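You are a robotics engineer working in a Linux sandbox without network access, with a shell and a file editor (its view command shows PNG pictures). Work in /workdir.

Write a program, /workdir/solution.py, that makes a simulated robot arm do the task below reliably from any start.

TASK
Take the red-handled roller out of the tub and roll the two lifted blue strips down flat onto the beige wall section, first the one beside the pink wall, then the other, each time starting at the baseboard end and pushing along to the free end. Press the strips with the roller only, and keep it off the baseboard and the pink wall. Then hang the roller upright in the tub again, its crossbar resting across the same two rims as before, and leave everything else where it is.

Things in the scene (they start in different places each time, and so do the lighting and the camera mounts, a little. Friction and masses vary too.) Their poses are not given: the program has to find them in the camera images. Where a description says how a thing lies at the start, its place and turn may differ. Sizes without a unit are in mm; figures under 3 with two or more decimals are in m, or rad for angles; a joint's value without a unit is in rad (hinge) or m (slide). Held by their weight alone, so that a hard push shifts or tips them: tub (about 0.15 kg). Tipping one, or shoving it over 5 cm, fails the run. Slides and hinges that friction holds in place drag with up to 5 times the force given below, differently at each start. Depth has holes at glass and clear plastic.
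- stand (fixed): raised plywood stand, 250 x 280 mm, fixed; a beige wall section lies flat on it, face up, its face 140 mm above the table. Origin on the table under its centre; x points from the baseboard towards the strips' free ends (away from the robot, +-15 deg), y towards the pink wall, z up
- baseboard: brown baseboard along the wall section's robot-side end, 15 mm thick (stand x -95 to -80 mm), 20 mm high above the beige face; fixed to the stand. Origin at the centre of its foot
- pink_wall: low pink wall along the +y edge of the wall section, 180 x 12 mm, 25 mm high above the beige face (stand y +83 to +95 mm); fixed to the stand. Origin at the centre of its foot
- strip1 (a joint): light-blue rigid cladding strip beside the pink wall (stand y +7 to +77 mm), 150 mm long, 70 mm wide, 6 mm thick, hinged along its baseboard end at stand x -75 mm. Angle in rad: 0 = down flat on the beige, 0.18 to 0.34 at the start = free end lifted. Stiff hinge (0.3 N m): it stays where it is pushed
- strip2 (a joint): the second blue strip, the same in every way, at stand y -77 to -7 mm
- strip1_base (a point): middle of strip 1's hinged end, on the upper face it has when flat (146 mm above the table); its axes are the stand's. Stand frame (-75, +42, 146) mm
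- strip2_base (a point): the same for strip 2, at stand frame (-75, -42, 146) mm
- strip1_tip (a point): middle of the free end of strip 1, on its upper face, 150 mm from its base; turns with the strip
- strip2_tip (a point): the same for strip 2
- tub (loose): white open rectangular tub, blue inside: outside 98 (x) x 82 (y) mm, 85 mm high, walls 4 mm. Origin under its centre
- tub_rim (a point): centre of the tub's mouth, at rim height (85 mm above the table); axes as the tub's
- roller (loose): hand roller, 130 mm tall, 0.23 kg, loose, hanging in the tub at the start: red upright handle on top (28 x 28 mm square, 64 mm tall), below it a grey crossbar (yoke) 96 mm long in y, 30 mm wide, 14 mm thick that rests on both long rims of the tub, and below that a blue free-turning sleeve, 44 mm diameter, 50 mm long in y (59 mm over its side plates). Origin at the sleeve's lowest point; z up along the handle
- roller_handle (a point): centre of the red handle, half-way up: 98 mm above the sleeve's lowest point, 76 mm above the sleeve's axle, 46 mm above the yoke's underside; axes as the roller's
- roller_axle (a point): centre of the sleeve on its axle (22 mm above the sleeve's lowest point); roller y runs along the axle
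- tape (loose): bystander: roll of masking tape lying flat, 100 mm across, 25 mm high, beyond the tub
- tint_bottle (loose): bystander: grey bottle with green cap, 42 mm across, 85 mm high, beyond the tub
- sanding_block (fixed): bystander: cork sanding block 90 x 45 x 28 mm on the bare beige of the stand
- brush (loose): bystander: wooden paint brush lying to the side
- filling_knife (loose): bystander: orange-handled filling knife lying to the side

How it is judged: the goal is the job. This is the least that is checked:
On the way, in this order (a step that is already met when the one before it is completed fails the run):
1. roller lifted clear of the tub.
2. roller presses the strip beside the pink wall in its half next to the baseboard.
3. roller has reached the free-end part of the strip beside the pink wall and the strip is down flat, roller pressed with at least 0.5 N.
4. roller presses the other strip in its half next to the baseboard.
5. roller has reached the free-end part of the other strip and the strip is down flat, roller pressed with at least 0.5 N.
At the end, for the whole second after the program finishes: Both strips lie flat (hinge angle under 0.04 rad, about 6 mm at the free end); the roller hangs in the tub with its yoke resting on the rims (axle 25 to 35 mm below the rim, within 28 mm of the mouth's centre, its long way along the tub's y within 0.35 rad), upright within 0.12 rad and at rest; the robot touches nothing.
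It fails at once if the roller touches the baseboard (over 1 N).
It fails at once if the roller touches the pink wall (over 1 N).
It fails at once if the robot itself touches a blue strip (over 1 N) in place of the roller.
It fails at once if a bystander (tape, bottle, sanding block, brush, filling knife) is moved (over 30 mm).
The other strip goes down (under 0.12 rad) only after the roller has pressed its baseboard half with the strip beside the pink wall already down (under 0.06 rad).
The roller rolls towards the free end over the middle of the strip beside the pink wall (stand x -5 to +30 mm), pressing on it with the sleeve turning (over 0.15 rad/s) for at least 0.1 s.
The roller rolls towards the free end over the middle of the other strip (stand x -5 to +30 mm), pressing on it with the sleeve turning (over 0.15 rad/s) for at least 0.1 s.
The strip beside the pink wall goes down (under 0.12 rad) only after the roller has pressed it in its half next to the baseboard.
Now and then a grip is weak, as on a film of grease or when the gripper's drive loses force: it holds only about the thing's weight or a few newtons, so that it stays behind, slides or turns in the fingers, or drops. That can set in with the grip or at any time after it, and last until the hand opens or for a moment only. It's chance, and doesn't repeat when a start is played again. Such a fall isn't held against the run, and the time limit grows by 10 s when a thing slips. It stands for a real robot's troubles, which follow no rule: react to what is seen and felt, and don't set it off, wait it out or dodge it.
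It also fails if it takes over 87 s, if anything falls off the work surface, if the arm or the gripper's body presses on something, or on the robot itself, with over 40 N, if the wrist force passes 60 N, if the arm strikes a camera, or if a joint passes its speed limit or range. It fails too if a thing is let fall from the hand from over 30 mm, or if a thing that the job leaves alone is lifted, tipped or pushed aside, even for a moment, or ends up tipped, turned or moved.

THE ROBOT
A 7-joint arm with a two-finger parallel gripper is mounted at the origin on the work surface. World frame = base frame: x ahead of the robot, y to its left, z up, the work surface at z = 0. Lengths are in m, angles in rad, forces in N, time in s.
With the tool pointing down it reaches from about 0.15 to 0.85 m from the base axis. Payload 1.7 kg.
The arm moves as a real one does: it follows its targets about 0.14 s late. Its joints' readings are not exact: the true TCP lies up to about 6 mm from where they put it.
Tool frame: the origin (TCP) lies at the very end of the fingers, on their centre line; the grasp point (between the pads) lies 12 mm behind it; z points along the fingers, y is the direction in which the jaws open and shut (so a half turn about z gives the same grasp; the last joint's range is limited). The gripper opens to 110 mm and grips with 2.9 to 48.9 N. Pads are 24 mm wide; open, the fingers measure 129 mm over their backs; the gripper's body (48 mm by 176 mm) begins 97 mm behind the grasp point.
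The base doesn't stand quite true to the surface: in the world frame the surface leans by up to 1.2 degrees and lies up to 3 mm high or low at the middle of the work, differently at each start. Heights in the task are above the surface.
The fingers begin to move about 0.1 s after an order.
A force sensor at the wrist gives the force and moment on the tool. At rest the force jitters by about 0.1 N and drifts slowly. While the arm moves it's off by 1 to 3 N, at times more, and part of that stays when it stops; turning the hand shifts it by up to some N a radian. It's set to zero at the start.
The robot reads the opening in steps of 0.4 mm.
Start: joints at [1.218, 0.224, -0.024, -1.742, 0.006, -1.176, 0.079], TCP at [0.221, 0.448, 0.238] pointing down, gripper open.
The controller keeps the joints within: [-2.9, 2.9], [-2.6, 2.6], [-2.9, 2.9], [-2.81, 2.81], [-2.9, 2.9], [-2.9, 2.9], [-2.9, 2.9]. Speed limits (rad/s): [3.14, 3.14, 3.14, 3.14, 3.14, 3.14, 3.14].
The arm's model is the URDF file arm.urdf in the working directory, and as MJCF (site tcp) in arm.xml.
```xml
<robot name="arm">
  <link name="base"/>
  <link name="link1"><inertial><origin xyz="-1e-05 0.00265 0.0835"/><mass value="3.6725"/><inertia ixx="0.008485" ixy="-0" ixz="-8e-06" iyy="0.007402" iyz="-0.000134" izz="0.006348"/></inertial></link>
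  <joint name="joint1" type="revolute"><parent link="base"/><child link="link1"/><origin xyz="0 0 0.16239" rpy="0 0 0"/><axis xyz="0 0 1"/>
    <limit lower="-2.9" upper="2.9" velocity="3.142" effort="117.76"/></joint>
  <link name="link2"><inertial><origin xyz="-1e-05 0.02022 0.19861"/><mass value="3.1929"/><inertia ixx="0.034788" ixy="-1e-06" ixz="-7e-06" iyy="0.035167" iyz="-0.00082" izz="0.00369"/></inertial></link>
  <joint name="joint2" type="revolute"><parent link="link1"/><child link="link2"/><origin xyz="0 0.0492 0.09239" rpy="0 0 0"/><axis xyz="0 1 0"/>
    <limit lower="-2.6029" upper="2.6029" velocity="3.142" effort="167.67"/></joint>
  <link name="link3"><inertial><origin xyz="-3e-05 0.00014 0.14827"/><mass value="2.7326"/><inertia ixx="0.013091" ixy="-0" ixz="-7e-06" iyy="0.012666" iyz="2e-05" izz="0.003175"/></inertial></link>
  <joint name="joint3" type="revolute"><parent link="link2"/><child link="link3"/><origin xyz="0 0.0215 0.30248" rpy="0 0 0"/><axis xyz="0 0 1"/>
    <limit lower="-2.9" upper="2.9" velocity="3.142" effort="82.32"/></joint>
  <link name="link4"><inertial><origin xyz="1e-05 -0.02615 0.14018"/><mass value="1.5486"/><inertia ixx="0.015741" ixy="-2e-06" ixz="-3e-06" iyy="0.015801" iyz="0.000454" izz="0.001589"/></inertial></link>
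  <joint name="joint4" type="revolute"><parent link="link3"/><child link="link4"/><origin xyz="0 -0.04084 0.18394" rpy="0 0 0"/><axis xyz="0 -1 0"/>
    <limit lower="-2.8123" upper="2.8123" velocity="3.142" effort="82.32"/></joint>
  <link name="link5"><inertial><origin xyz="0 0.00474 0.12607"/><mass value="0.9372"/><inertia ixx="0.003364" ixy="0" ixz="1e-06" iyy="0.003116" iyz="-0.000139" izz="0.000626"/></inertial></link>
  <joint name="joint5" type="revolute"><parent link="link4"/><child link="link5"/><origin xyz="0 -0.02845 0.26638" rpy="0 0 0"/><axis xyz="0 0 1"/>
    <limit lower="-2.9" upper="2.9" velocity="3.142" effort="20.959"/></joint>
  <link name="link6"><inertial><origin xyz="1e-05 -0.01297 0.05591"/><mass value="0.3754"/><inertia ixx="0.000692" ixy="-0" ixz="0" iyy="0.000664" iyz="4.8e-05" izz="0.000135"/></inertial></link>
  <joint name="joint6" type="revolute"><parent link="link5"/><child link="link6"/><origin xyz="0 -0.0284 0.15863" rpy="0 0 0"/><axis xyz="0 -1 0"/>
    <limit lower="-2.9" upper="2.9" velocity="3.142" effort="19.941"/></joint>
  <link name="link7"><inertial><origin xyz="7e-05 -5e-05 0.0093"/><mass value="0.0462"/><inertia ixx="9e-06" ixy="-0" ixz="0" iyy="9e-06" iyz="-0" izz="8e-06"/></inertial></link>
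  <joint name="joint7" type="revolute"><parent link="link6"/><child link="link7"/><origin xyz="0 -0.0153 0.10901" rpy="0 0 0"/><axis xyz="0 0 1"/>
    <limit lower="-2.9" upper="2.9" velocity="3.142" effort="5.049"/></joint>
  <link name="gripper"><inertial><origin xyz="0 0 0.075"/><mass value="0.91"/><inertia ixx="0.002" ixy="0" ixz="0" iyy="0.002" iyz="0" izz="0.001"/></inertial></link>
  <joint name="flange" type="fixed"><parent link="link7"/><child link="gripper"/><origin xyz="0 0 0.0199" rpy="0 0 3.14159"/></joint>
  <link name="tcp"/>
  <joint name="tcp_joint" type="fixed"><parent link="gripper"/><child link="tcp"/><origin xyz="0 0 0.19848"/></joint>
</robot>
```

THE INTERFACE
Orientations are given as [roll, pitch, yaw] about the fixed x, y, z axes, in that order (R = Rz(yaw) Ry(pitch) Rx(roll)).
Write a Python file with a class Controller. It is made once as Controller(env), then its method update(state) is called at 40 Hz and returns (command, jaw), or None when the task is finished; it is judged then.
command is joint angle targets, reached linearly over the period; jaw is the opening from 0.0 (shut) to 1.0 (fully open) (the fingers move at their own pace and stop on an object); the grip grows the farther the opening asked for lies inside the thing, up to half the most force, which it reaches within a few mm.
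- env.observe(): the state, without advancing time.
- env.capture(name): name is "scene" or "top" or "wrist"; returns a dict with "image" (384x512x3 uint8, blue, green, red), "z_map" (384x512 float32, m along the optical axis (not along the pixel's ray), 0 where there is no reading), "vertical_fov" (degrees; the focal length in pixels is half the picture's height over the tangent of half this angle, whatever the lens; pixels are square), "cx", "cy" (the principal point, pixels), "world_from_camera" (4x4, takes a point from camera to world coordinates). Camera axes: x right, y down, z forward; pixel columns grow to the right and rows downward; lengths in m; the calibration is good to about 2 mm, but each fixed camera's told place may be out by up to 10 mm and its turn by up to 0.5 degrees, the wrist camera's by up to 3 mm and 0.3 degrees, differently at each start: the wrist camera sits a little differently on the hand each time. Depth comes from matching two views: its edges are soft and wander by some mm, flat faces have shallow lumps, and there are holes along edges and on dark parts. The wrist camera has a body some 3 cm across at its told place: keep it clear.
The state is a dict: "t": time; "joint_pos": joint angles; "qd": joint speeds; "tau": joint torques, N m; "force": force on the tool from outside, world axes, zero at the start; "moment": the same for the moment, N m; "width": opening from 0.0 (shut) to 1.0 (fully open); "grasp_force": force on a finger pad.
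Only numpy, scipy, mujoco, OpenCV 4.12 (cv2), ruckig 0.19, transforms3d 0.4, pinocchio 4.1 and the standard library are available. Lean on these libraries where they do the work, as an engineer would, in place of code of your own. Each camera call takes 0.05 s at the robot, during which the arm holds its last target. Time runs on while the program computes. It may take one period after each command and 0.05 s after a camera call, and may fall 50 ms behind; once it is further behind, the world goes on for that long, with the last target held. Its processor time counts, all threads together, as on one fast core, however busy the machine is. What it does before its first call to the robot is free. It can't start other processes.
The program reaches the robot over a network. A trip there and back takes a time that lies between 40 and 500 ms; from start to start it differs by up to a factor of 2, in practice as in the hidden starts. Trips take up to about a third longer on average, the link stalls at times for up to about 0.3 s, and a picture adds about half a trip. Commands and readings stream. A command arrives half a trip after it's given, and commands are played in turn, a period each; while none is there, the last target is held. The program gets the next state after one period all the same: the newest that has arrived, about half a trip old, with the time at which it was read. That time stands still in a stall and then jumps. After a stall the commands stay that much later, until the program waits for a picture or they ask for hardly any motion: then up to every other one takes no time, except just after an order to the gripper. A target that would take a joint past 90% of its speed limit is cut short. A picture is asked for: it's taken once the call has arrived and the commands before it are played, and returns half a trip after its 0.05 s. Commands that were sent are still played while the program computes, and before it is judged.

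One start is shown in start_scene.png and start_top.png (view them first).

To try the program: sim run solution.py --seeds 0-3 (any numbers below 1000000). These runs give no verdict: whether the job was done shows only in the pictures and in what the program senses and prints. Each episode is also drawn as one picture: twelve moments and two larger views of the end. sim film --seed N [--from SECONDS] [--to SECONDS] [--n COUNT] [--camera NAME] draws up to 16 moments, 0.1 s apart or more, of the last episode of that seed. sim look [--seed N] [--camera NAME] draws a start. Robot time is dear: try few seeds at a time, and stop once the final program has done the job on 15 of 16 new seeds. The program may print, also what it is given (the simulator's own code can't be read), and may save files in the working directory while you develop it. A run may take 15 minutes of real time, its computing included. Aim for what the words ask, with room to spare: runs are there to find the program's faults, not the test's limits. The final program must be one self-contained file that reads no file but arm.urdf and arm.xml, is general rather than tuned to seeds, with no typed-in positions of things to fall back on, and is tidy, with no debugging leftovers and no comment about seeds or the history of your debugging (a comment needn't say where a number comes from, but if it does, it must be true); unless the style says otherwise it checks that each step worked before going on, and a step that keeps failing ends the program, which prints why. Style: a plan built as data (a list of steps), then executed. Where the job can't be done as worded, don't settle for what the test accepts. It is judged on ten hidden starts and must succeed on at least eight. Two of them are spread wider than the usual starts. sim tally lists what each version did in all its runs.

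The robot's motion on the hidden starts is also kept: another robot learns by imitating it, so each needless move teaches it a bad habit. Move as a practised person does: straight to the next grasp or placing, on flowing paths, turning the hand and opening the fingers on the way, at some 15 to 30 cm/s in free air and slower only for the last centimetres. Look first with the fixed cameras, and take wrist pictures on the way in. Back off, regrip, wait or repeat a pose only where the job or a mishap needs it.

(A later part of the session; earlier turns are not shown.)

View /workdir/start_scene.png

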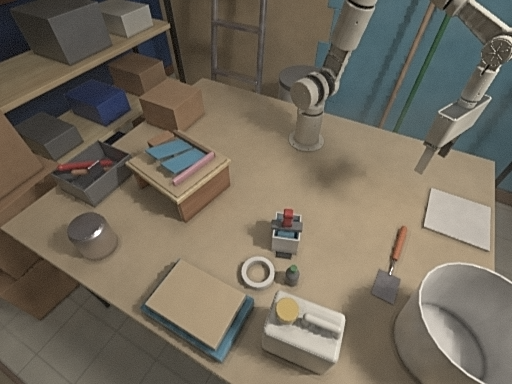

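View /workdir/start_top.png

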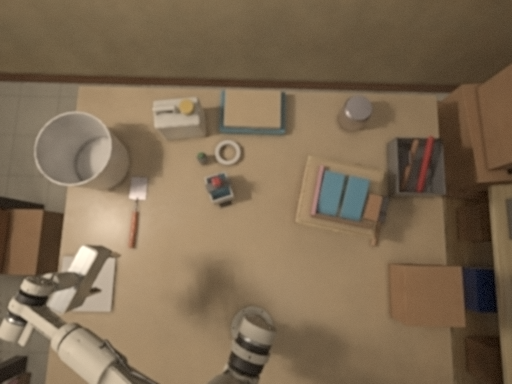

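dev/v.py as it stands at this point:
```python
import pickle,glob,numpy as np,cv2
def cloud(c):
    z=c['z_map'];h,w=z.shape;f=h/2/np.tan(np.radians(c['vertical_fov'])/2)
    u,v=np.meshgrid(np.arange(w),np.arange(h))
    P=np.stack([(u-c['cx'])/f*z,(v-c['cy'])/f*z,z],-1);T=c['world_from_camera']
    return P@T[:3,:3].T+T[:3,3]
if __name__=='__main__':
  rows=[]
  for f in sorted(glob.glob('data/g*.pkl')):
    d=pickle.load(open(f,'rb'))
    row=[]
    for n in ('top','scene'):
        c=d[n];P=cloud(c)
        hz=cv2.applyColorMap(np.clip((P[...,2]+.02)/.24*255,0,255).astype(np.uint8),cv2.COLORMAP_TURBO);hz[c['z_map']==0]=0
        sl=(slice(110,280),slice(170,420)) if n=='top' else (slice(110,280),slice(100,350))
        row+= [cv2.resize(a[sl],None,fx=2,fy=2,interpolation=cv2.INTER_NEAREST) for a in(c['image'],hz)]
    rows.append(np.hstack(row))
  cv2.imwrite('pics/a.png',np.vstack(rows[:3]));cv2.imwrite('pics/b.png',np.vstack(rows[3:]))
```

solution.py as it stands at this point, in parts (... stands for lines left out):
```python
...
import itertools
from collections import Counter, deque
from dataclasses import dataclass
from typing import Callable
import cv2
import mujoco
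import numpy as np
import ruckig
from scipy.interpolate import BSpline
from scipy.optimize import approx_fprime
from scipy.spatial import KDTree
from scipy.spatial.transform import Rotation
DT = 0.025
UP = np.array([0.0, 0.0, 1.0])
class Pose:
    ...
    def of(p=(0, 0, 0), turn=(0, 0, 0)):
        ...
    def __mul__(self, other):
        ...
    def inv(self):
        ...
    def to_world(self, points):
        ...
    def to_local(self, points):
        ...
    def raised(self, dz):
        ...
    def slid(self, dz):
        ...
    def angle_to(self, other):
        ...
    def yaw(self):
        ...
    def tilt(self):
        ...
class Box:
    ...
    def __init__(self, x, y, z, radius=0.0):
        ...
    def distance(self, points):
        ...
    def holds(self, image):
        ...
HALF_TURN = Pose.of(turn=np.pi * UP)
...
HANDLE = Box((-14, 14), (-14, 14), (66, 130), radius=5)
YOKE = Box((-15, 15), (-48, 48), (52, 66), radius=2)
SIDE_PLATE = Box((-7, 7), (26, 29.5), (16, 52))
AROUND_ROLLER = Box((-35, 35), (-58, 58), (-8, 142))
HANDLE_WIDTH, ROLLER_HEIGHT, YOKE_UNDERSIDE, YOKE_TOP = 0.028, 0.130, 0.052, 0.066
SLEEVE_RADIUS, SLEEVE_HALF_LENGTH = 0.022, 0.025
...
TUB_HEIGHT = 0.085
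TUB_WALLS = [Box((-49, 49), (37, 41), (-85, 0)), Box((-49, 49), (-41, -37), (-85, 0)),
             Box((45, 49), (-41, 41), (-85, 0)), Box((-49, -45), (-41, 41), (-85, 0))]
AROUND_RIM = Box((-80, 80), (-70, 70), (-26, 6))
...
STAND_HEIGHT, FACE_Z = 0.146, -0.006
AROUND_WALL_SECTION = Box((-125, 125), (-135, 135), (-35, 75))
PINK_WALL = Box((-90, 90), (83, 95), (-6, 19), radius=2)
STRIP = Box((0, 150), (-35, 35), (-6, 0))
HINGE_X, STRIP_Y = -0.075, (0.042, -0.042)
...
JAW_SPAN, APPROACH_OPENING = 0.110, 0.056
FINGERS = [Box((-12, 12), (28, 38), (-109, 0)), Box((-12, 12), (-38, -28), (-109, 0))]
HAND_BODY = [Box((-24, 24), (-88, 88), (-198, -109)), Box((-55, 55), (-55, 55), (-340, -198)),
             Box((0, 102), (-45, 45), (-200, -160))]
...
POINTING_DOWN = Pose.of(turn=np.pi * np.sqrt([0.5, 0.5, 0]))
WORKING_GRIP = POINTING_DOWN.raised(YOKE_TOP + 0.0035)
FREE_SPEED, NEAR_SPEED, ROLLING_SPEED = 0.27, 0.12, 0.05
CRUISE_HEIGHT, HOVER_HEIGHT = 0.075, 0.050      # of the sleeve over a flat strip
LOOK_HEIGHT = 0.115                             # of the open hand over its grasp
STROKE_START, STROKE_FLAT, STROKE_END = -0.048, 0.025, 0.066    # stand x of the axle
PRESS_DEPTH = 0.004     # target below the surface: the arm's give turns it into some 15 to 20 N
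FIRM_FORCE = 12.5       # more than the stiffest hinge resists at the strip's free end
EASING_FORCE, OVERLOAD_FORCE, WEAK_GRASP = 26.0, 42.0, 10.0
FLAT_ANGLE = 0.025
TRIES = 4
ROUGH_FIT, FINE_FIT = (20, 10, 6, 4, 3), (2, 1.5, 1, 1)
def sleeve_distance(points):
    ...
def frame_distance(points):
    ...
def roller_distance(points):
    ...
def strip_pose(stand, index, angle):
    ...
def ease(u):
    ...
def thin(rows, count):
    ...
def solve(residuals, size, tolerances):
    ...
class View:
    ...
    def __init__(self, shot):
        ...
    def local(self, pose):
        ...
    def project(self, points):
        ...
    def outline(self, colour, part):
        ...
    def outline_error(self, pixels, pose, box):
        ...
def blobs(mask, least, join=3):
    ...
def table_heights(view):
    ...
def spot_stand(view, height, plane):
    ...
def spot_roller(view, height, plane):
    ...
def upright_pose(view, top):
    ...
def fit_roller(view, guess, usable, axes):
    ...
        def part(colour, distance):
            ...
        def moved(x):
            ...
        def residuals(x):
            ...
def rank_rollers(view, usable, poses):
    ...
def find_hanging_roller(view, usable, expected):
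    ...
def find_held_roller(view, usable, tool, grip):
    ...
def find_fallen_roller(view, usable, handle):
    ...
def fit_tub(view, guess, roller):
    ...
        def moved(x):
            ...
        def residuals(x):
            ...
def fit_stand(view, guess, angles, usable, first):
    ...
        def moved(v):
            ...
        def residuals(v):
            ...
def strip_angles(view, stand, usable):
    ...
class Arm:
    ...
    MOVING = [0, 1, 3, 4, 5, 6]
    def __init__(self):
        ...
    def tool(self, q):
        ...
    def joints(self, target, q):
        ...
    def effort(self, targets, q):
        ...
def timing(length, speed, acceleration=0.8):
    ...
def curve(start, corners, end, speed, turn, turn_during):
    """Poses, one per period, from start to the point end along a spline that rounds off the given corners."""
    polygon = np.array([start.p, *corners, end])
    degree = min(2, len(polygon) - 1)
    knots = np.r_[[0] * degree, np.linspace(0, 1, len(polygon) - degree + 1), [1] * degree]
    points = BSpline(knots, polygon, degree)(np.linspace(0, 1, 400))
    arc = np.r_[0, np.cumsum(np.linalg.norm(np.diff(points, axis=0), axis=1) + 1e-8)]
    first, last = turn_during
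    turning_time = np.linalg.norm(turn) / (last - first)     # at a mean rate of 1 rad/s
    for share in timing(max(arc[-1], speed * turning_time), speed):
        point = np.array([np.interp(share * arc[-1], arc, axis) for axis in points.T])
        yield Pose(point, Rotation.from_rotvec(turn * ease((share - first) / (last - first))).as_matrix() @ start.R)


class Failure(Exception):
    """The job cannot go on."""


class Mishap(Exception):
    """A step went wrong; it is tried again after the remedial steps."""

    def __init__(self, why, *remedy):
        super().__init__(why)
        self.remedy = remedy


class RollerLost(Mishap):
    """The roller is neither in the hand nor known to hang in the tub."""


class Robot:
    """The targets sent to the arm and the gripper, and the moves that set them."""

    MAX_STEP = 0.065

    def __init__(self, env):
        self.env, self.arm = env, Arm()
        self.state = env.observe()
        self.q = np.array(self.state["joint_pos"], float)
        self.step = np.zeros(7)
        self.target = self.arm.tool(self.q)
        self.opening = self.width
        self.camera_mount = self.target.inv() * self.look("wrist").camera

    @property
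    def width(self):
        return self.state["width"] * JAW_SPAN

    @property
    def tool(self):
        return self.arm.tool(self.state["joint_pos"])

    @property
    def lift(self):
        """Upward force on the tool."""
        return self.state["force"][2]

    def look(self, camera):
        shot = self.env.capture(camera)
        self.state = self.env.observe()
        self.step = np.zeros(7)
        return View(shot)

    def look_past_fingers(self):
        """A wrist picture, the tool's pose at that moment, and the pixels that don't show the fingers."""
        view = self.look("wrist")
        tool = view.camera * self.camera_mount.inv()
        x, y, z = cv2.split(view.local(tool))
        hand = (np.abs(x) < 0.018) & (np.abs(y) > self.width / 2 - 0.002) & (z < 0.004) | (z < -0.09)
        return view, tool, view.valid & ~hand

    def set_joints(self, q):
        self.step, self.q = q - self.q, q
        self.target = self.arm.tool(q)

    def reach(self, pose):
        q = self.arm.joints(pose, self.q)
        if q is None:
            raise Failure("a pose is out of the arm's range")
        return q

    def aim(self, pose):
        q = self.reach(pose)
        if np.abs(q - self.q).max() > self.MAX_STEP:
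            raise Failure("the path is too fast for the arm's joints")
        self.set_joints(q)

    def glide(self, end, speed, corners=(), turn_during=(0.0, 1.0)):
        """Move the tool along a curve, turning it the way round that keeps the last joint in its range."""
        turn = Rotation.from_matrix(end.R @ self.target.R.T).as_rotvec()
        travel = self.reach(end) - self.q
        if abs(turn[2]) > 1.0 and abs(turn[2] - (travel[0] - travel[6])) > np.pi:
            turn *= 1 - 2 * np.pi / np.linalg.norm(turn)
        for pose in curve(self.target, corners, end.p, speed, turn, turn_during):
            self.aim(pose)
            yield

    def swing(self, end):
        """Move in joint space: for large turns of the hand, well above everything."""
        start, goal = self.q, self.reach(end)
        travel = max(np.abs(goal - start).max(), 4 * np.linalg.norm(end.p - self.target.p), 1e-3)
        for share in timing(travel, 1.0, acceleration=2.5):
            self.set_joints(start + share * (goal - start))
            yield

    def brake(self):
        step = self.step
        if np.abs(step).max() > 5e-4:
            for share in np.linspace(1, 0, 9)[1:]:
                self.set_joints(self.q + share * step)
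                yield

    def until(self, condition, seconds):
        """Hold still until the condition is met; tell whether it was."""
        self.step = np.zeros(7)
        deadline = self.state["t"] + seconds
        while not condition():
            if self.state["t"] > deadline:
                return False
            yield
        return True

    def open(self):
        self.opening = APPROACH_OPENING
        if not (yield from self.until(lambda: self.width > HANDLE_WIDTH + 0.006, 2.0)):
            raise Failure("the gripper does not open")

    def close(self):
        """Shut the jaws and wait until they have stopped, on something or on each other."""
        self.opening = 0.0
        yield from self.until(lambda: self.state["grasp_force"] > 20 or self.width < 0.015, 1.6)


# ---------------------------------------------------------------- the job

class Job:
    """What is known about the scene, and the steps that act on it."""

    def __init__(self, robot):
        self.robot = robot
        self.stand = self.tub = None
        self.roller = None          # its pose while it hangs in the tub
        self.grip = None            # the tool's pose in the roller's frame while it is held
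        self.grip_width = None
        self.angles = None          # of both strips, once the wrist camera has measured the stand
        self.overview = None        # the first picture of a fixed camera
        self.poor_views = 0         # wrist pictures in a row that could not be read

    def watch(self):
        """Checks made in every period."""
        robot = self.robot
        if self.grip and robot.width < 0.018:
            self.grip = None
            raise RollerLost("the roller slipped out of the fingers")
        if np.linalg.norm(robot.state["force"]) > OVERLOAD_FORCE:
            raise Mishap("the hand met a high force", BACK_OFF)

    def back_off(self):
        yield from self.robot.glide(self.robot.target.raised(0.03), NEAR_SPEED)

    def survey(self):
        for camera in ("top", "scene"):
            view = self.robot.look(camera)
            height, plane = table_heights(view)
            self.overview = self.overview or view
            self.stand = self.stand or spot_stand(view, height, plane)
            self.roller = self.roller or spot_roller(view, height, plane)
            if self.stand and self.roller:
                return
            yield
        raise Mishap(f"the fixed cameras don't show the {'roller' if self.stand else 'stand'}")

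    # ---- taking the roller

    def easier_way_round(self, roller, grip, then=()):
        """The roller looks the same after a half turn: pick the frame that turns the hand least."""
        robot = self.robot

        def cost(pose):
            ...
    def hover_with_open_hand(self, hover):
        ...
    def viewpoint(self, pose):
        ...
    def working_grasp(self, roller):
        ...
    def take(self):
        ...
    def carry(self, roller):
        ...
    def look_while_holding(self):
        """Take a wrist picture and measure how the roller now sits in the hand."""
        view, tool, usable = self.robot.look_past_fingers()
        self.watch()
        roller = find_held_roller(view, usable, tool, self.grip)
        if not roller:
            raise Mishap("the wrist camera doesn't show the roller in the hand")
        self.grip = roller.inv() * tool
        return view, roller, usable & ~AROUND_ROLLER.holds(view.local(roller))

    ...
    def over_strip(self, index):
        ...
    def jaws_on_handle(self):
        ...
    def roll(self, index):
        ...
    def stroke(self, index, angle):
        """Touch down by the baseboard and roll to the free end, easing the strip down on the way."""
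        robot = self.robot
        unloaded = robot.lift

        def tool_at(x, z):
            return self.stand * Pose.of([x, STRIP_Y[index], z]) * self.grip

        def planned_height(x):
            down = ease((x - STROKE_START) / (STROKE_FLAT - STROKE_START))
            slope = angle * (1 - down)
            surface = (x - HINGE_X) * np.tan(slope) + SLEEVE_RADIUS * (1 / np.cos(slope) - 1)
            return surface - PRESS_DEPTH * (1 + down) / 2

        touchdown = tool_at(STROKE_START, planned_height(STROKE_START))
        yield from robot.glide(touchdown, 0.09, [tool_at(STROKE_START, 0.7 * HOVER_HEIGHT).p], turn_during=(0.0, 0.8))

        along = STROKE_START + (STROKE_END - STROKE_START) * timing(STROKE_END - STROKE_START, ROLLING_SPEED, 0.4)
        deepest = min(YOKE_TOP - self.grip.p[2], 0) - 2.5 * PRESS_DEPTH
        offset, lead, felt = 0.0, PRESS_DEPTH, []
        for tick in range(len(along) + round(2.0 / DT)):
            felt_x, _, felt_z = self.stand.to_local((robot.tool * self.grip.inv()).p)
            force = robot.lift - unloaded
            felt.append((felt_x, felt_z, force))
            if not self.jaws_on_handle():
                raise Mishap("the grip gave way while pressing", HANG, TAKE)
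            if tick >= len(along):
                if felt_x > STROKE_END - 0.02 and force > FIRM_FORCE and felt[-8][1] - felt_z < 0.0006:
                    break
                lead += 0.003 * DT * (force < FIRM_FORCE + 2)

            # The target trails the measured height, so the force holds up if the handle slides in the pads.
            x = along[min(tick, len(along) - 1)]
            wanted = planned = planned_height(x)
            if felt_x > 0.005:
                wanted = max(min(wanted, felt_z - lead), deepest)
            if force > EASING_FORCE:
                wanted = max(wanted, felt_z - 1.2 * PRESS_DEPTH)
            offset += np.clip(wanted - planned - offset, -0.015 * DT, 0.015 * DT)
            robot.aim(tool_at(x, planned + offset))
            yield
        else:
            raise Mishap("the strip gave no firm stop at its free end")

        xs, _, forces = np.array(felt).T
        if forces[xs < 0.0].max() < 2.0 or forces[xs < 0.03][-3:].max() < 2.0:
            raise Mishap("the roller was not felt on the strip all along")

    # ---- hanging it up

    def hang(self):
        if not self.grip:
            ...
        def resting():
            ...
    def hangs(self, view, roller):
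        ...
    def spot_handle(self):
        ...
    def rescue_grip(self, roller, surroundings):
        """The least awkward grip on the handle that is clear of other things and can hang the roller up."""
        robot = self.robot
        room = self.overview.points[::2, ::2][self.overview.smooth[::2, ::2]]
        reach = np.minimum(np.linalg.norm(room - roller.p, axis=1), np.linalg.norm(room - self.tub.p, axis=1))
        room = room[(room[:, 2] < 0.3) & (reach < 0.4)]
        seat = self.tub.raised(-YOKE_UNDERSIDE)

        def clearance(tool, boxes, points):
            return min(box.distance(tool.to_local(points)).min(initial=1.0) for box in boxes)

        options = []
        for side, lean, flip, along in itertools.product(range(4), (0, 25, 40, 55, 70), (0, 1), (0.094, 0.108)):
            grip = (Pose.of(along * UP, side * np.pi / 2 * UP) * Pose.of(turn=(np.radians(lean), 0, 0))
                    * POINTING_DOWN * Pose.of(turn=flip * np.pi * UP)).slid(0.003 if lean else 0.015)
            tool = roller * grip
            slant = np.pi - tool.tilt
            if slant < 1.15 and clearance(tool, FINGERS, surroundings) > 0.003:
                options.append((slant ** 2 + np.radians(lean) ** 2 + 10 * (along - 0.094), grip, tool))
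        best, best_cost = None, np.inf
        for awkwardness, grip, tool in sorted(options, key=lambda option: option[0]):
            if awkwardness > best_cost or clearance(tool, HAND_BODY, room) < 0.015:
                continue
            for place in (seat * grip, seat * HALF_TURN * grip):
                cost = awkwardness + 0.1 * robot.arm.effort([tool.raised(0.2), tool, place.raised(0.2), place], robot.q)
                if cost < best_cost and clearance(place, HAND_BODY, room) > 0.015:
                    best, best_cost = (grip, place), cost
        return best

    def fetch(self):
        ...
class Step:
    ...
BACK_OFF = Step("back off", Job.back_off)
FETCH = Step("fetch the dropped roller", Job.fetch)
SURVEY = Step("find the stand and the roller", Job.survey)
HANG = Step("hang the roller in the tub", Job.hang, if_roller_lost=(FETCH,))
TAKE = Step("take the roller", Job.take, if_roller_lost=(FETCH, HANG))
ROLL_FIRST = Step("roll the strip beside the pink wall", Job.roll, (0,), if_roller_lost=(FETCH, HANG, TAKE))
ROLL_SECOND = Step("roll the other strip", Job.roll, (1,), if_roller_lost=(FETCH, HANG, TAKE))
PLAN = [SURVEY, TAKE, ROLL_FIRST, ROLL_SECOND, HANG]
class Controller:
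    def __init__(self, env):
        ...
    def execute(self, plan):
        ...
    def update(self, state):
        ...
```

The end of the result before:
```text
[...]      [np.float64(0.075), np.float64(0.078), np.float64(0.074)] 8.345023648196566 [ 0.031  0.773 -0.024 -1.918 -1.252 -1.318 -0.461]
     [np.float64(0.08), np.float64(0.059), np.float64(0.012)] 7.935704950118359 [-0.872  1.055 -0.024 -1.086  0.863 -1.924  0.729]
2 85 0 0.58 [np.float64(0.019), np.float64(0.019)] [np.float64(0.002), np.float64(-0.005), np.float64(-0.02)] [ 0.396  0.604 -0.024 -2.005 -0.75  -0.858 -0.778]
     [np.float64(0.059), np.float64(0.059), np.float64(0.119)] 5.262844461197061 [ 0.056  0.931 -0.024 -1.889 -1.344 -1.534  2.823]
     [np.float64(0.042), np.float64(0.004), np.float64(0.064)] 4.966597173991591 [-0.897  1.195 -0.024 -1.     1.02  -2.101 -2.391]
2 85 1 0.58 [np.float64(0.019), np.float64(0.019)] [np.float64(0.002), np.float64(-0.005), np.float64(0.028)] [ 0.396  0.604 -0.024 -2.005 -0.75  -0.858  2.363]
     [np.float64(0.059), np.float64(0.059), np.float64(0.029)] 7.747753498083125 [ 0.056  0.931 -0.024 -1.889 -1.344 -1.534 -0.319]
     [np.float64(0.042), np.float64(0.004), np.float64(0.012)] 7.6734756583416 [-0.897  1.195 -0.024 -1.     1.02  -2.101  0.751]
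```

```bash
cd /workdir; sed -i 's/(0, 25, 40, 55, 70), (0, 1)/(0, 25, 40, 55, 70, 85), (0, 1)/' solution.py
cat solution.py > dev/sv.py; cat >> dev/sv.py <<'E'
import pickle,time
class Controller:
    def __init__(s,env):
        out=[];D={}
        for n in('top','scene'):
            D[n]=env.capture(n);v=View(D[n]);h=table_heights(v)
            for p in(spot_stand(v,*h),spot_roller(v,*h)): out.append(p and f"({p.p[0]*1000:.0f},{p.p[1]*1000:.0f},{p.p[2]*1000:.0f},{np.degrees(p.yaw):.0f})")
        print('R',*out, end=' ')
        n=f'data/s_{int(time.time()*1000)%10**8}.pkl';pickle.dump(D,open(n,'wb'));print(n)
    def update(s,st): return None
E
sim run dev/sv.py --seeds 100-123 | grep 'R '
python - <<'E'
import pickle,numpy as np,sys,cv2
sys.path.insert(0,'/workdir');from solution import *
d=pickle.load(open('data/r_15498910.pkl','rb'));A=Arm()
t=np.array([l[0]['t'] for l in d['log']]);P=np.array([A.tool(l[0]['joint_pos']).p for l in d['log']]);F=np.array([l[0]['force'][2] for l in d['log']])
im=np.full((800,1800,3),255,np.uint8);k=np.r_[True,np.diff(t)>0];t,P,F=t[k],P[k],F[k]
v=np.linalg.norm(np.gradient(P,t,axis=0),axis=1)
for y,c in((v*800,(255,0,0)),(P[:,2]*2000,(0,150,0)),(F*10+50,(0,0,255))): cv2.polylines(im,[np.c_[t*80,780-y].astype(np.int32)],False,c,2)
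for s in range(23): cv2.putText(im,str(s),(s*80,798),0,.5,(0,0,0))
cv2.imwrite('pics/a.png',im)
E
```

View /workdir/pics/a.png

```text
    R (497,157,148,2) (520,-312,38,6) (504,174,158,3) (534,-287,46,0) data/s_16071618.pkl
    R (527,246,140,-7) (585,-214,33,3) (525,246,136,-11) (601,-206,29,-15) data/s_16072127.pkl
    R (466,263,154,-4) (497,-175,35,0) (450,253,147,-5) (496,-180,25,21) data/s_16072230.pkl
    R (499,-217,136,9) (500,176,27,-3) (493,-242,140,9) (513,157,27,12) data/s_16071839.pkl
    R (503,170,141,-9) (503,-298,24,3) (506,164,139,-9) (516,-297,23,9) data/s_16075372.pkl
    R (613,105,142,0) (567,-199,27,9) (593,87,158,-0) (560,-205,46,6) data/s_16074933.pkl
    R (511,-225,145,-2) (426,117,35,-15) (510,-222,150,-3) (438,127,40,-12) data/s_16075175.pkl
    R (464,267,135,6) (464,-248,30,18) (467,272,139,6) (478,-236,29,24) data/s_16075585.pkl
    R (534,218,146,-3) (488,-296,30,21) (521,222,156,-3) (486,-283,39,18) data/s_16078820.pkl
    R (565,175,143,9) (490,-184,39,18) (567,196,144,10) (505,-155,35,15) data/s_16078120.pkl
    R (524,246,144,2) (555,-251,30,9) (535,246,134,-0) (576,-248,19,18) data/s_16078895.pkl
    R (535,172,148,5) (558,-174,39,21) (530,184,151,4) (570,-150,40,21) data/s_16079411.pkl
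    R (482,188,149,-12) (545,-232,40,-6) (486,169,140,-13) (560,-240,33,-3) data/s_16081157.pkl
    R (506,-217,151,-5) (425,253,42,-21) (487,-227,149,-5) (423,256,40,-18) data/s_16082263.pkl
    R (491,-115,150,5) (508,200,32,3) (494,-95,151,4) (528,223,36,-6) data/s_16082751.pkl
    R (498,-182,147,8) (510,291,30,-9) (504,-198,147,10) (533,281,29,-9) data/s_16082622.pkl
    R (577,170,148,10) (570,-177,33,0) (576,166,153,13) (585,-176,40,15) data/s_16084197.pkl
    R (520,240,158,-4) (523,-96,40,-12) (511,232,145,-3) (528,-105,25,0) data/s_16085370.pkl
    R (513,-150,140,-8) (441,286,30,15) (499,-157,135,-10) (443,279,27,27) data/s_16085661.pkl
    R (461,290,161,-9) (540,-319,41,-30) (449,274,152,-9) (545,-330,33,-21) data/s_16085537.pkl
    R (536,123,139,0) (422,-284,34,-9) (532,124,138,4) (429,-274,30,0) data/s_16087277.pkl
    R (583,63,138,1) (463,-261,25,-6) (580,74,138,1) (474,-239,23,3) data/s_16088310.pkl
    R (468,-289,151,7) (533,275,34,9) (477,-287,136,5) (554,285,22,18) data/s_16088429.pkl
    R (584,-158,151,-7) (426,160,43,-12) (575,-162,153,-8) (436,160,45,-3) data/s_16088419.pkl
```

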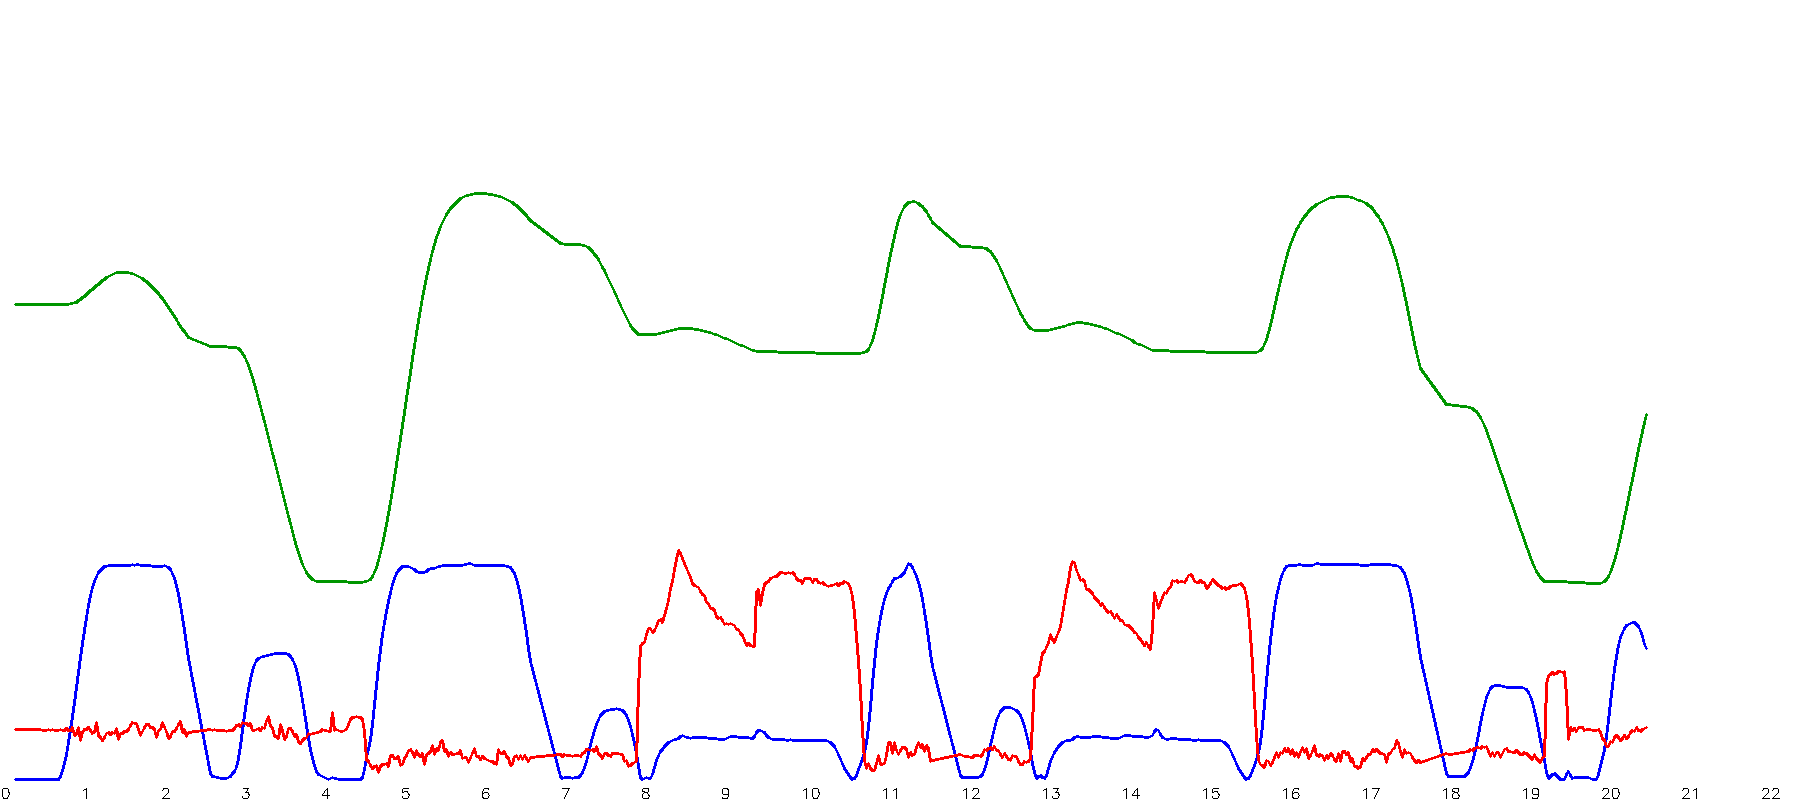

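```bash
cd /workdir; python - <<'E'
s=open('solution.py').read()
def rep(a,b):
    global s
    assert s.count(a)==1,(s.count(a),a)
    s=s.replace(a,b)
rep('''        self.grip = roller.inv() * tool
''','''        before, self.grip = self.grip, roller.inv() * tool
        slide, turn = np.linalg.norm(self.grip.p - before.p), self.grip.angle_to(before)
        if slide > 0.003 or turn > 0.05:
            print(f"The roller has moved in the hand by {1000 * slide:.0f} mm and {turn:.2f} rad.")
''')
rep('''            raise Mishap("the roller was not felt on the strip all along")
''','''            raise Mishap("the roller was not felt on the strip all along")
        print(f"Strip {index + 1} rolled down from {angle:.2f} rad to a firm stop ({force:.0f} N).")
''')
rep('''        xs, _, forces = np.array(felt).T
        if forces[xs < 0.0].max() < 2.0 or forces[xs < 0.03][-3:].max() < 2.0:''','''        xs, _, forces = np.array(felt).T
        at_base, in_middle = forces[xs < -0.01].max(initial=0), forces[xs < 0.03][-3:].max(initial=0)
        if min(at_base, in_middle) < 2.0:''')
rep('''    # ---- taking the roller
''','''    # ---- taking the roller
''')
open('solution.py','w').write(s)
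E
awk 'length>120{print FILENAME": "FNR": "length}' solution.py; python -m pyflakes solution.py 2>&1 | head; sed -n '/^class Failure/,$p' solution.py
```

```text
solution.py: 867: 122
class Failure(Exception):
    """The job cannot go on."""


class Mishap(Exception):
    """A step went wrong; it is tried again after the remedial steps."""

    def __init__(self, why, *remedy):
        super().__init__(why)
        self.remedy = remedy


class RollerLost(Mishap):
    """The roller is neither in the hand nor known to hang in the tub."""


class Robot:
    """The targets sent to the arm and the gripper, and the moves that set them."""

    MAX_STEP = 0.065

    def __init__(self, env):
        self.env, self.arm = env, Arm()
        self.state = env.observe()
        self.q = np.array(self.state["joint_pos"], float)
        self.step = np.zeros(7)
        self.target = self.arm.tool(self.q)
        self.opening = self.width
        self.camera_mount = self.target.inv() * self.look("wrist").camera

    @property
    def width(self):
        return self.state["width"] * JAW_SPAN

    @property
    def tool(self):
        return self.arm.tool(self.state["joint_pos"])

    @property
    def lift(self):
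        """Upward force on the tool."""
        return self.state["force"][2]

    def look(self, camera):
        shot = self.env.capture(camera)
        self.state = self.env.observe()
        self.step = np.zeros(7)
        return View(shot)

    def look_past_fingers(self):
        """A wrist picture, the tool's pose at that moment, and the pixels that don't show the fingers."""
        view = self.look("wrist")
        tool = view.camera * self.camera_mount.inv()
        x, y, z = cv2.split(view.local(tool))
        hand = (np.abs(x) < 0.018) & (np.abs(y) > self.width / 2 - 0.002) & (z < 0.004) | (z < -0.09)
        return view, tool, view.valid & ~hand

    def set_joints(self, q):
        self.step, self.q = q - self.q, q
        self.target = self.arm.tool(q)

    def reach(self, pose):
        q = self.arm.joints(pose, self.q)
        if q is None:
            raise Failure("a pose is out of the arm's range")
        return q

    def aim(self, pose):
        q = self.reach(pose)
        if np.abs(q - self.q).max() > self.MAX_STEP:
            raise Failure("the path is too fast for the arm's joints")
        self.set_joints(q)

    def glide(self, end, speed, corners=(), turn_during=(0.0, 1.0)):
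        """Move the tool along a curve, turning it the way round that keeps the last joint in its range."""
        turn = Rotation.from_matrix(end.R @ self.target.R.T).as_rotvec()
        travel = self.reach(end) - self.q
        if abs(turn[2]) > 1.0 and abs(turn[2] - (travel[0] - travel[6])) > np.pi:
            turn *= 1 - 2 * np.pi / np.linalg.norm(turn)
        for pose in curve(self.target, corners, end.p, speed, turn, turn_during):
            self.aim(pose)
            yield

    def swing(self, end):
        """Move in joint space: for large turns of the hand, well above everything."""
        start, goal = self.q, self.reach(end)
        travel = max(np.abs(goal - start).max(), 4 * np.linalg.norm(end.p - self.target.p), 1e-3)
        for share in timing(travel, 1.0, acceleration=2.5):
            self.set_joints(start + share * (goal - start))
            yield

    def brake(self):
        step = self.step
        if np.abs(step).max() > 5e-4:
            for share in np.linspace(1, 0, 9)[1:]:
                self.set_joints(self.q + share * step)
                yield

    def until(self, condition, seconds):
        """Hold still until the condition is met; tell whether it was."""
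        self.step = np.zeros(7)
        deadline = self.state["t"] + seconds
        while not condition():
            if self.state["t"] > deadline:
                return False
            yield
        return True

    def open(self):
        self.opening = APPROACH_OPENING
        if not (yield from self.until(lambda: self.width > HANDLE_WIDTH + 0.006, 2.0)):
            raise Failure("the gripper does not open")

    def close(self):
        """Shut the jaws and wait until they have stopped, on something or on each other."""
        self.opening = 0.0
        yield from self.until(lambda: self.state["grasp_force"] > 20 or self.width < 0.015, 1.6)


# ---------------------------------------------------------------- the job

class Job:
    """What is known about the scene, and the steps that act on it."""

    def __init__(self, robot):
        self.robot = robot
        self.stand = self.tub = None
        self.roller = None          # its pose while it hangs in the tub
        self.grip = None            # the tool's pose in the roller's frame while it is held
        self.grip_width = None
        self.angles = None          # of both strips, once the wrist camera has measured the stand
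        self.overview = None        # the first picture of a fixed camera
        self.poor_views = 0         # wrist pictures in a row that could not be read

    def watch(self):
        """Checks made in every period."""
        robot = self.robot
        if self.grip and robot.width < 0.018:
            self.grip = None
            raise RollerLost("the roller slipped out of the fingers")
        if np.linalg.norm(robot.state["force"]) > OVERLOAD_FORCE:
            raise Mishap("the hand met a high force", BACK_OFF)

    def back_off(self):
        yield from self.robot.glide(self.robot.target.raised(0.03), NEAR_SPEED)

    def survey(self):
        for camera in ("top", "scene"):
            view = self.robot.look(camera)
            height, plane = table_heights(view)
            self.overview = self.overview or view
            self.stand = self.stand or spot_stand(view, height, plane)
            self.roller = self.roller or spot_roller(view, height, plane)
            if self.stand and self.roller:
                return
            yield
        raise Mishap(f"the fixed cameras don't show the {'roller' if self.stand else 'stand'}")

    # ---- taking the roller

    def easier_way_round(self, roller, grip, then=()):
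        """The roller looks the same after a half turn: pick the frame that turns the hand least."""
        robot = self.robot

        def cost(pose):
            tools = [robot.target, pose * grip, *then]
            return sum(map(Pose.angle_to, tools, tools[1:])) + 0.3 * robot.arm.effort(tools[1:], robot.q)

        return min((roller, roller * HALF_TURN), key=cost)

    def hover_with_open_hand(self, hover):
        robot = self.robot
        robot.opening = APPROACH_OPENING
        start = robot.target
        distance = np.linalg.norm((hover.p - start.p)[:2])
        if start.R[2, 2] > -0.95:
            yield from robot.glide(start.raised(max(0.01, self.stand.p[2] + 0.14 - start.p[2])), FREE_SPEED)
            yield from robot.swing(hover)
        elif distance > 0.04:
            crest = np.r_[(0.5 * start.p + 0.5 * hover.p)[:2], max(self.stand.p[2] + 0.13, hover.p[2])]
            yield from robot.glide(hover, FREE_SPEED, [crest])
        elif distance > 0.01 or start.p[2] < hover.p[2] - 0.02:
            yield from robot.glide(hover, FREE_SPEED, [np.r_[start.p[:2], hover.p[2]]], turn_during=(0.6, 1.0))

    def viewpoint(self, pose):
        """The pose itself, or one a little higher and aside after pictures that could not be read."""
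        return Pose(pose.p + self.poor_views * np.array([0.02, 0.0, 0.015]), pose.R)

    def working_grasp(self, roller):
        return self.easier_way_round(roller, WORKING_GRIP, [self.over_strip(0) * WORKING_GRIP]) * WORKING_GRIP

    def take(self):
        if self.grip:
            return
        robot = self.robot
        yield from self.hover_with_open_hand(self.viewpoint(self.working_grasp(self.roller).raised(LOOK_HEIGHT)))

        view, _, usable = robot.look_past_fingers()
        roller = find_hanging_roller(view, usable, self.roller)
        tub = roller and fit_tub(view, roller.raised(YOKE_UNDERSIDE), roller)
        if not tub:
            self.poor_views += 1
            raise (RollerLost if self.tub else Mishap)("the wrist camera doesn't show the roller hanging in the tub")
        self.roller, self.tub, self.poor_views = roller, tub, 0

        grasp = self.working_grasp(roller)
        yield from robot.glide(grasp, 0.16, [grasp.raised(0.095).p, grasp.raised(0.06).p], turn_during=(0.0, 0.6))
        yield from robot.close()
        if abs(robot.width - HANDLE_WIDTH) > 0.0015 or robot.state["grasp_force"] < WEAK_GRASP:
            why = f"the jaws closed to {1000 * robot.width:.0f} mm with {robot.state['grasp_force']:.0f} N"
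            yield from robot.open()
            raise Mishap(why)
        self.grip, self.grip_width = WORKING_GRIP, robot.width

    # ---- carrying it

    def carry(self, roller):
        """Rise, cross above the stand and come down to the given pose of the roller, in one curve."""
        robot = self.robot
        start, end = robot.target, roller * self.grip
        if np.linalg.norm((end.p - start.p)[:2]) < 0.02:
            yield from robot.glide(end, NEAR_SPEED)
            return
        cruise = self.stand.p[2] + CRUISE_HEIGHT + end.p[2] - roller.p[2]
        corners = [np.r_[start.p[:2], cruise], np.r_[end.p[:2], cruise]]
        if (start * self.grip.inv()).p[2] < self.tub.p[2]:
            corners.insert(0, start.raised(0.02).p)
        yield from robot.glide(end, FREE_SPEED, corners, turn_during=(0.25, 1.0))

    def look_while_holding(self):
        """Take a wrist picture and measure how the roller now sits in the hand."""
        view, tool, usable = self.robot.look_past_fingers()
        self.watch()
        roller = find_held_roller(view, usable, tool, self.grip)
        if not roller:
            raise Mishap("the wrist camera doesn't show the roller in the hand")
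        before, self.grip = self.grip, roller.inv() * tool
        slide, turn = np.linalg.norm(self.grip.p - before.p), self.grip.angle_to(before)
        if slide > 0.003 or turn > 0.05:
            print(f"The roller has moved in the hand by {1000 * slide:.0f} mm and {turn:.2f} rad.")
        return view, roller, usable & ~AROUND_ROLLER.holds(view.local(roller))

    # ---- rolling

    def over_strip(self, index):
        return self.stand * Pose.of([STROKE_START, STRIP_Y[index], HOVER_HEIGHT])

    def jaws_on_handle(self):
        """Whether the jaws still lie on the handle, neither prised open nor slid on to the wider yoke."""
        return abs(self.robot.width - self.grip_width) < 0.0013

    def roll(self, index):
        yield from self.carry(self.viewpoint(self.over_strip(index)))
        view, _, usable = self.look_while_holding()
        _, aside, along = self.grip.p - WORKING_GRIP.p
        if not self.jaws_on_handle() or self.robot.state["grasp_force"] < WEAK_GRASP:
            raise Mishap("the grip has gone slack", HANG, TAKE)
        if abs(aside) > 0.009 or abs(along) > 0.012 or self.grip.angle_to(WORKING_GRIP) > 0.15:
            raise Mishap("the roller has shifted in the hand", HANG, TAKE)

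        first = self.angles is None
        found = fit_stand(view, self.stand, strip_angles(view, self.stand, usable), usable, first)
        if found:
            self.stand, self.angles = found
        elif first:
            self.poor_views += 1
            raise Mishap("the wrist camera doesn't show the strips")
        self.poor_views = 0
        if index == 1 and self.angles[0] > FLAT_ANGLE:
            raise Mishap(f"the first strip still stands at {self.angles[0]:.2f} rad", ROLL_FIRST)
        yield from self.stroke(index, max(self.angles[index], 0.0))
        self.angles[index] = 0.0

    def stroke(self, index, angle):
        """Touch down by the baseboard and roll to the free end, easing the strip down on the way."""
        robot = self.robot
        unloaded = robot.lift

        def tool_at(x, z):
            return self.stand * Pose.of([x, STRIP_Y[index], z]) * self.grip

        def planned_height(x):
            down = ease((x - STROKE_START) / (STROKE_FLAT - STROKE_START))
            slope = angle * (1 - down)
            surface = (x - HINGE_X) * np.tan(slope) + SLEEVE_RADIUS * (1 / np.cos(slope) - 1)
            return surface - PRESS_DEPTH * (1 + down) / 2

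        touchdown = tool_at(STROKE_START, planned_height(STROKE_START))
        yield from robot.glide(touchdown, 0.09, [tool_at(STROKE_START, 0.7 * HOVER_HEIGHT).p], turn_during=(0.0, 0.8))

        along = STROKE_START + (STROKE_END - STROKE_START) * timing(STROKE_END - STROKE_START, ROLLING_SPEED, 0.4)
        deepest = min(YOKE_TOP - self.grip.p[2], 0) - 2.5 * PRESS_DEPTH
        offset, lead, felt = 0.0, PRESS_DEPTH, []
        for tick in range(len(along) + round(2.0 / DT)):
            felt_x, _, felt_z = self.stand.to_local((robot.tool * self.grip.inv()).p)
            force = robot.lift - unloaded
            felt.append((felt_x, felt_z, force))
            if not self.jaws_on_handle():
                raise Mishap("the grip gave way while pressing", HANG, TAKE)
            if tick >= len(along):
                if felt_x > STROKE_END - 0.02 and force > FIRM_FORCE and felt[-8][1] - felt_z < 0.0006:
                    break
                lead += 0.003 * DT * (force < FIRM_FORCE + 2)

            # The target trails the measured height, so the force holds up if the handle slides in the pads.
            x = along[min(tick, len(along) - 1)]
            wanted = planned = planned_height(x)
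            if felt_x > 0.005:
                wanted = max(min(wanted, felt_z - lead), deepest)
            if force > EASING_FORCE:
                wanted = max(wanted, felt_z - 1.2 * PRESS_DEPTH)
            offset += np.clip(wanted - planned - offset, -0.015 * DT, 0.015 * DT)
            robot.aim(tool_at(x, planned + offset))
            yield
        else:
            raise Mishap("the strip gave no firm stop at its free end")

        xs, _, forces = np.array(felt).T
        at_base, in_middle = forces[xs < -0.01].max(initial=0), forces[xs < 0.03][-3:].max(initial=0)
        if min(at_base, in_middle) < 2.0:
            raise Mishap("the roller was not felt on the strip all along")
        print(f"Strip {index + 1} rolled down from {angle:.2f} rad to a firm stop ({force:.0f} N).")

    # ---- hanging it up

    def hang(self):
        if not self.grip:
            return
        robot = self.robot
        seat = self.easier_way_round(self.tub.raised(-YOKE_UNDERSIDE), self.grip)
        yield from self.carry(seat.raised(YOKE_UNDERSIDE + 0.035))
        view, roller, _ = self.look_while_holding()
        self.tub = fit_tub(view, self.tub, roller) or self.tub
        if roller.tilt > 0.1 or np.linalg.norm((roller.p - self.tub.p)[:2]) > 0.012 or roller.p[2] < self.tub.p[2] + 0.02:
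            raise Mishap("the roller is not lined up over the tub")
        unloaded = robot.lift

        seat = self.easier_way_round(self.tub.raised(-YOKE_UNDERSIDE), self.grip)
        end = (seat * self.grip).raised(-0.001)
        corners = [end.raised(YOKE_UNDERSIDE + height).p for height in (0.018, 0.0)]
        for _ in robot.glide(end, NEAR_SPEED, corners, turn_during=(0.0, 0.3)):
            yield
            if robot.lift - unloaded > 8 and robot.tool.p[2] > end.p[2] + 0.012:
                raise Mishap("the roller caught on the tub", BACK_OFF)

        def resting():
            return robot.lift - unloaded > 1.5 and robot.tool.p[2] < end.p[2] + 0.012

        yield from robot.until(lambda: resting() or robot.tool.p[2] < end.p[2] + 0.001, 1.0)
        while robot.lift - unloaded < 1.5 and robot.target.p[2] > end.p[2] - 0.008:
            robot.aim(robot.target.raised(-0.005 * DT))
            yield

        self.grip = None
        yield from robot.open()
        yield from robot.glide(robot.target.slid(-0.105), 0.2)
        if robot.target.R[2, 2] > -0.95:
            yield from self.hover_with_open_hand(self.working_grasp(seat).raised(LOOK_HEIGHT))
        view, _, usable = robot.look_past_fingers()
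        roller = find_hanging_roller(view, usable, seat)
        if not roller or not self.hangs(view, roller):
            raise RollerLost("the roller does not hang in the tub")
        self.roller = roller

    def hangs(self, view, roller):
        """Whether the roller's yoke lies across the tub's long rims."""
        self.tub = fit_tub(view, self.tub, roller) or self.tub
        local = self.tub.inv() * roller
        x, y, z = local.to_world(YOKE_UNDERSIDE * UP)
        return abs(x) < 0.022 and abs(y) < 0.012 and abs(z) < 0.005 and abs(local.R[1, 1]) > 0.97 and local.tilt < 0.1

    # ---- after a drop

    def spot_handle(self):
        """Where a fixed camera shows a red patch that was not there at the start, or None."""
        before = self.overview.points[self.overview.valid & self.overview.reddish]
        before = KDTree(before[np.linalg.norm((before - self.tub.p)[:, :2], axis=1) > 0.07])
        for camera in ("top", "scene"):
            view = self.robot.look(camera)
            height, _ = table_heights(view)
            for blob in blobs(view.red & (height > 0.005) & (height < 0.25), 12):
                points = view.points[blob]
                if np.ptp(points, axis=0).max() < 0.1 and np.median(before.query(points)[0]) > 0.02:
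                    return np.median(points, axis=0).astype(float)
        return None

    def rescue_grip(self, roller, surroundings):
        """The least awkward grip on the handle that is clear of other things and can hang the roller up."""
        robot = self.robot
        room = self.overview.points[::2, ::2][self.overview.smooth[::2, ::2]]
        reach = np.minimum(np.linalg.norm(room - roller.p, axis=1), np.linalg.norm(room - self.tub.p, axis=1))
        room = room[(room[:, 2] < 0.3) & (reach < 0.4)]
        seat = self.tub.raised(-YOKE_UNDERSIDE)

        def clearance(tool, boxes, points):
            return min(box.distance(tool.to_local(points)).min(initial=1.0) for box in boxes)

        options = []
        for side, lean, flip, along in itertools.product(range(4), (0, 25, 40, 55, 70, 85), (0, 1), (0.094, 0.108)):
            grip = (Pose.of(along * UP, side * np.pi / 2 * UP) * Pose.of(turn=(np.radians(lean), 0, 0))
                    * POINTING_DOWN * Pose.of(turn=flip * np.pi * UP)).slid(0.003 if lean else 0.015)
            tool = roller * grip
            slant = np.pi - tool.tilt
            if slant < 1.15 and clearance(tool, FINGERS, surroundings) > 0.003:
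                options.append((slant ** 2 + np.radians(lean) ** 2 + 10 * (along - 0.094), grip, tool))
        best, best_cost = None, np.inf
        for awkwardness, grip, tool in sorted(options, key=lambda option: option[0]):
            if awkwardness > best_cost or clearance(tool, HAND_BODY, room) < 0.015:
                continue
            for place in (seat * grip, seat * HALF_TURN * grip):
                cost = awkwardness + 0.1 * robot.arm.effort([tool.raised(0.2), tool, place.raised(0.2), place], robot.q)
                if cost < best_cost and clearance(place, HAND_BODY, room) > 0.015:
                    best, best_cost = (grip, place), cost
        return best

    def fetch(self):
        """Find the lost roller and, unless it hangs in the tub, pick it up and turn it upright over the tub."""
        if self.grip:
            return
        robot = self.robot
        robot.opening = APPROACH_OPENING
        high = self.stand.p[2] + 0.17
        if robot.target.p[2] < high - 0.06:
            yield from robot.glide(robot.target.raised(high - 0.05 - robot.target.p[2]), FREE_SPEED)
        handle = self.spot_handle()
        if handle is None:
            yield from robot.swing(Pose(np.r_[0.6 * robot.target.p[:2], high], robot.target.R))
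            handle = self.spot_handle()
        if handle is None:
            raise Mishap("the fixed cameras don't show the dropped roller")

        over_handle = np.r_[handle[:2], max(handle[2] + 0.09, high - 0.09)]
        yield from self.hover_with_open_hand(self.viewpoint(Pose(over_handle, self.working_grasp(self.roller).R)))
        view, _, usable = robot.look_past_fingers()
        roller = find_hanging_roller(view, usable, self.roller)
        if roller and self.hangs(view, roller):
            self.roller = roller
            return
        roller = find_fallen_roller(view, usable, handle)
        self.poor_views = 0 if roller else self.poor_views + 1
        if not roller:
            raise Mishap("the wrist camera doesn't show the dropped roller")
        surroundings = thin(view.points[usable & view.smooth], 15000)
        choice = self.rescue_grip(roller, surroundings[roller_distance(roller.to_local(surroundings)) > 0.006])
        if not choice:
            raise Mishap("the dropped roller lies where the hand can't take it")
        grip, place = choice

        grasp = roller * grip
        ready = grasp.slid(-0.06)
        yield from robot.swing(Pose(np.r_[ready.p[:2], max(ready.p[2] + 0.02, robot.target.p[2])], ready.R))
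        yield from robot.glide(grasp, NEAR_SPEED, [ready.p, grasp.slid(-0.03).p])
        yield from robot.close()
        if abs(robot.width - HANDLE_WIDTH) > 0.004:
            yield from robot.open()
            yield from robot.glide(ready, NEAR_SPEED)
            raise Mishap("the jaws missed the dropped roller's handle")
        self.grip = grip
        yield from robot.glide(grasp.raised(max(high - grasp.p[2], 0.14)), 0.18)
        yield from robot.swing(place.raised(high - place.p[2]))
        self.look_while_holding()


@dataclass(frozen=True)
class Step:
    name: str
    action: Callable
    arguments: tuple = ()
    if_roller_lost: tuple = ()      # the steps to do before this one is tried again


BACK_OFF = Step("back off", Job.back_off)
FETCH = Step("fetch the dropped roller", Job.fetch)
SURVEY = Step("find the stand and the roller", Job.survey)
HANG = Step("hang the roller in the tub", Job.hang, if_roller_lost=(FETCH,))
TAKE = Step("take the roller", Job.take, if_roller_lost=(FETCH, HANG))
ROLL_FIRST = Step("roll the strip beside the pink wall", Job.roll, (0,), if_roller_lost=(FETCH, HANG, TAKE))
ROLL_SECOND = Step("roll the other strip", Job.roll, (1,), if_roller_lost=(FETCH, HANG, TAKE))

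PLAN = [SURVEY, TAKE, ROLL_FIRST, ROLL_SECOND, HANG]


class Controller:
    def __init__(self, env):
        self.robot = Robot(env)
        self.job = Job(self.robot)
        self.ticks = self.execute(PLAN)

    def execute(self, plan):
        steps, failures = deque(plan), Counter()
        while steps:
            step = steps[0]
            try:
                for _ in step.action(self.job, *step.arguments):
                    yield
                    if step is not BACK_OFF:
                        self.job.watch()
                steps.popleft()
            except (Mishap, Failure) as trouble:
                print(f"{self.robot.state['t']:.1f} s, {step.name}: {trouble}")
                yield from self.robot.brake()
                failures[step] += 1
                if isinstance(trouble, Failure) or failures[step] >= TRIES:
                    print(f"Stopping: could not {step.name}.")
                    return
                remedy = step.if_roller_lost if isinstance(trouble, RollerLost) else trouble.remedy
                steps.extendleft(reversed(remedy))
        print("Both strips are rolled flat and the roller hangs in the tub.")

    def update(self, state):
        self.robot.state = state
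        try:
            next(self.ticks)
        except StopIteration:
            return None
        return self.robot.q, self.robot.opening / JAW_SPAN
```

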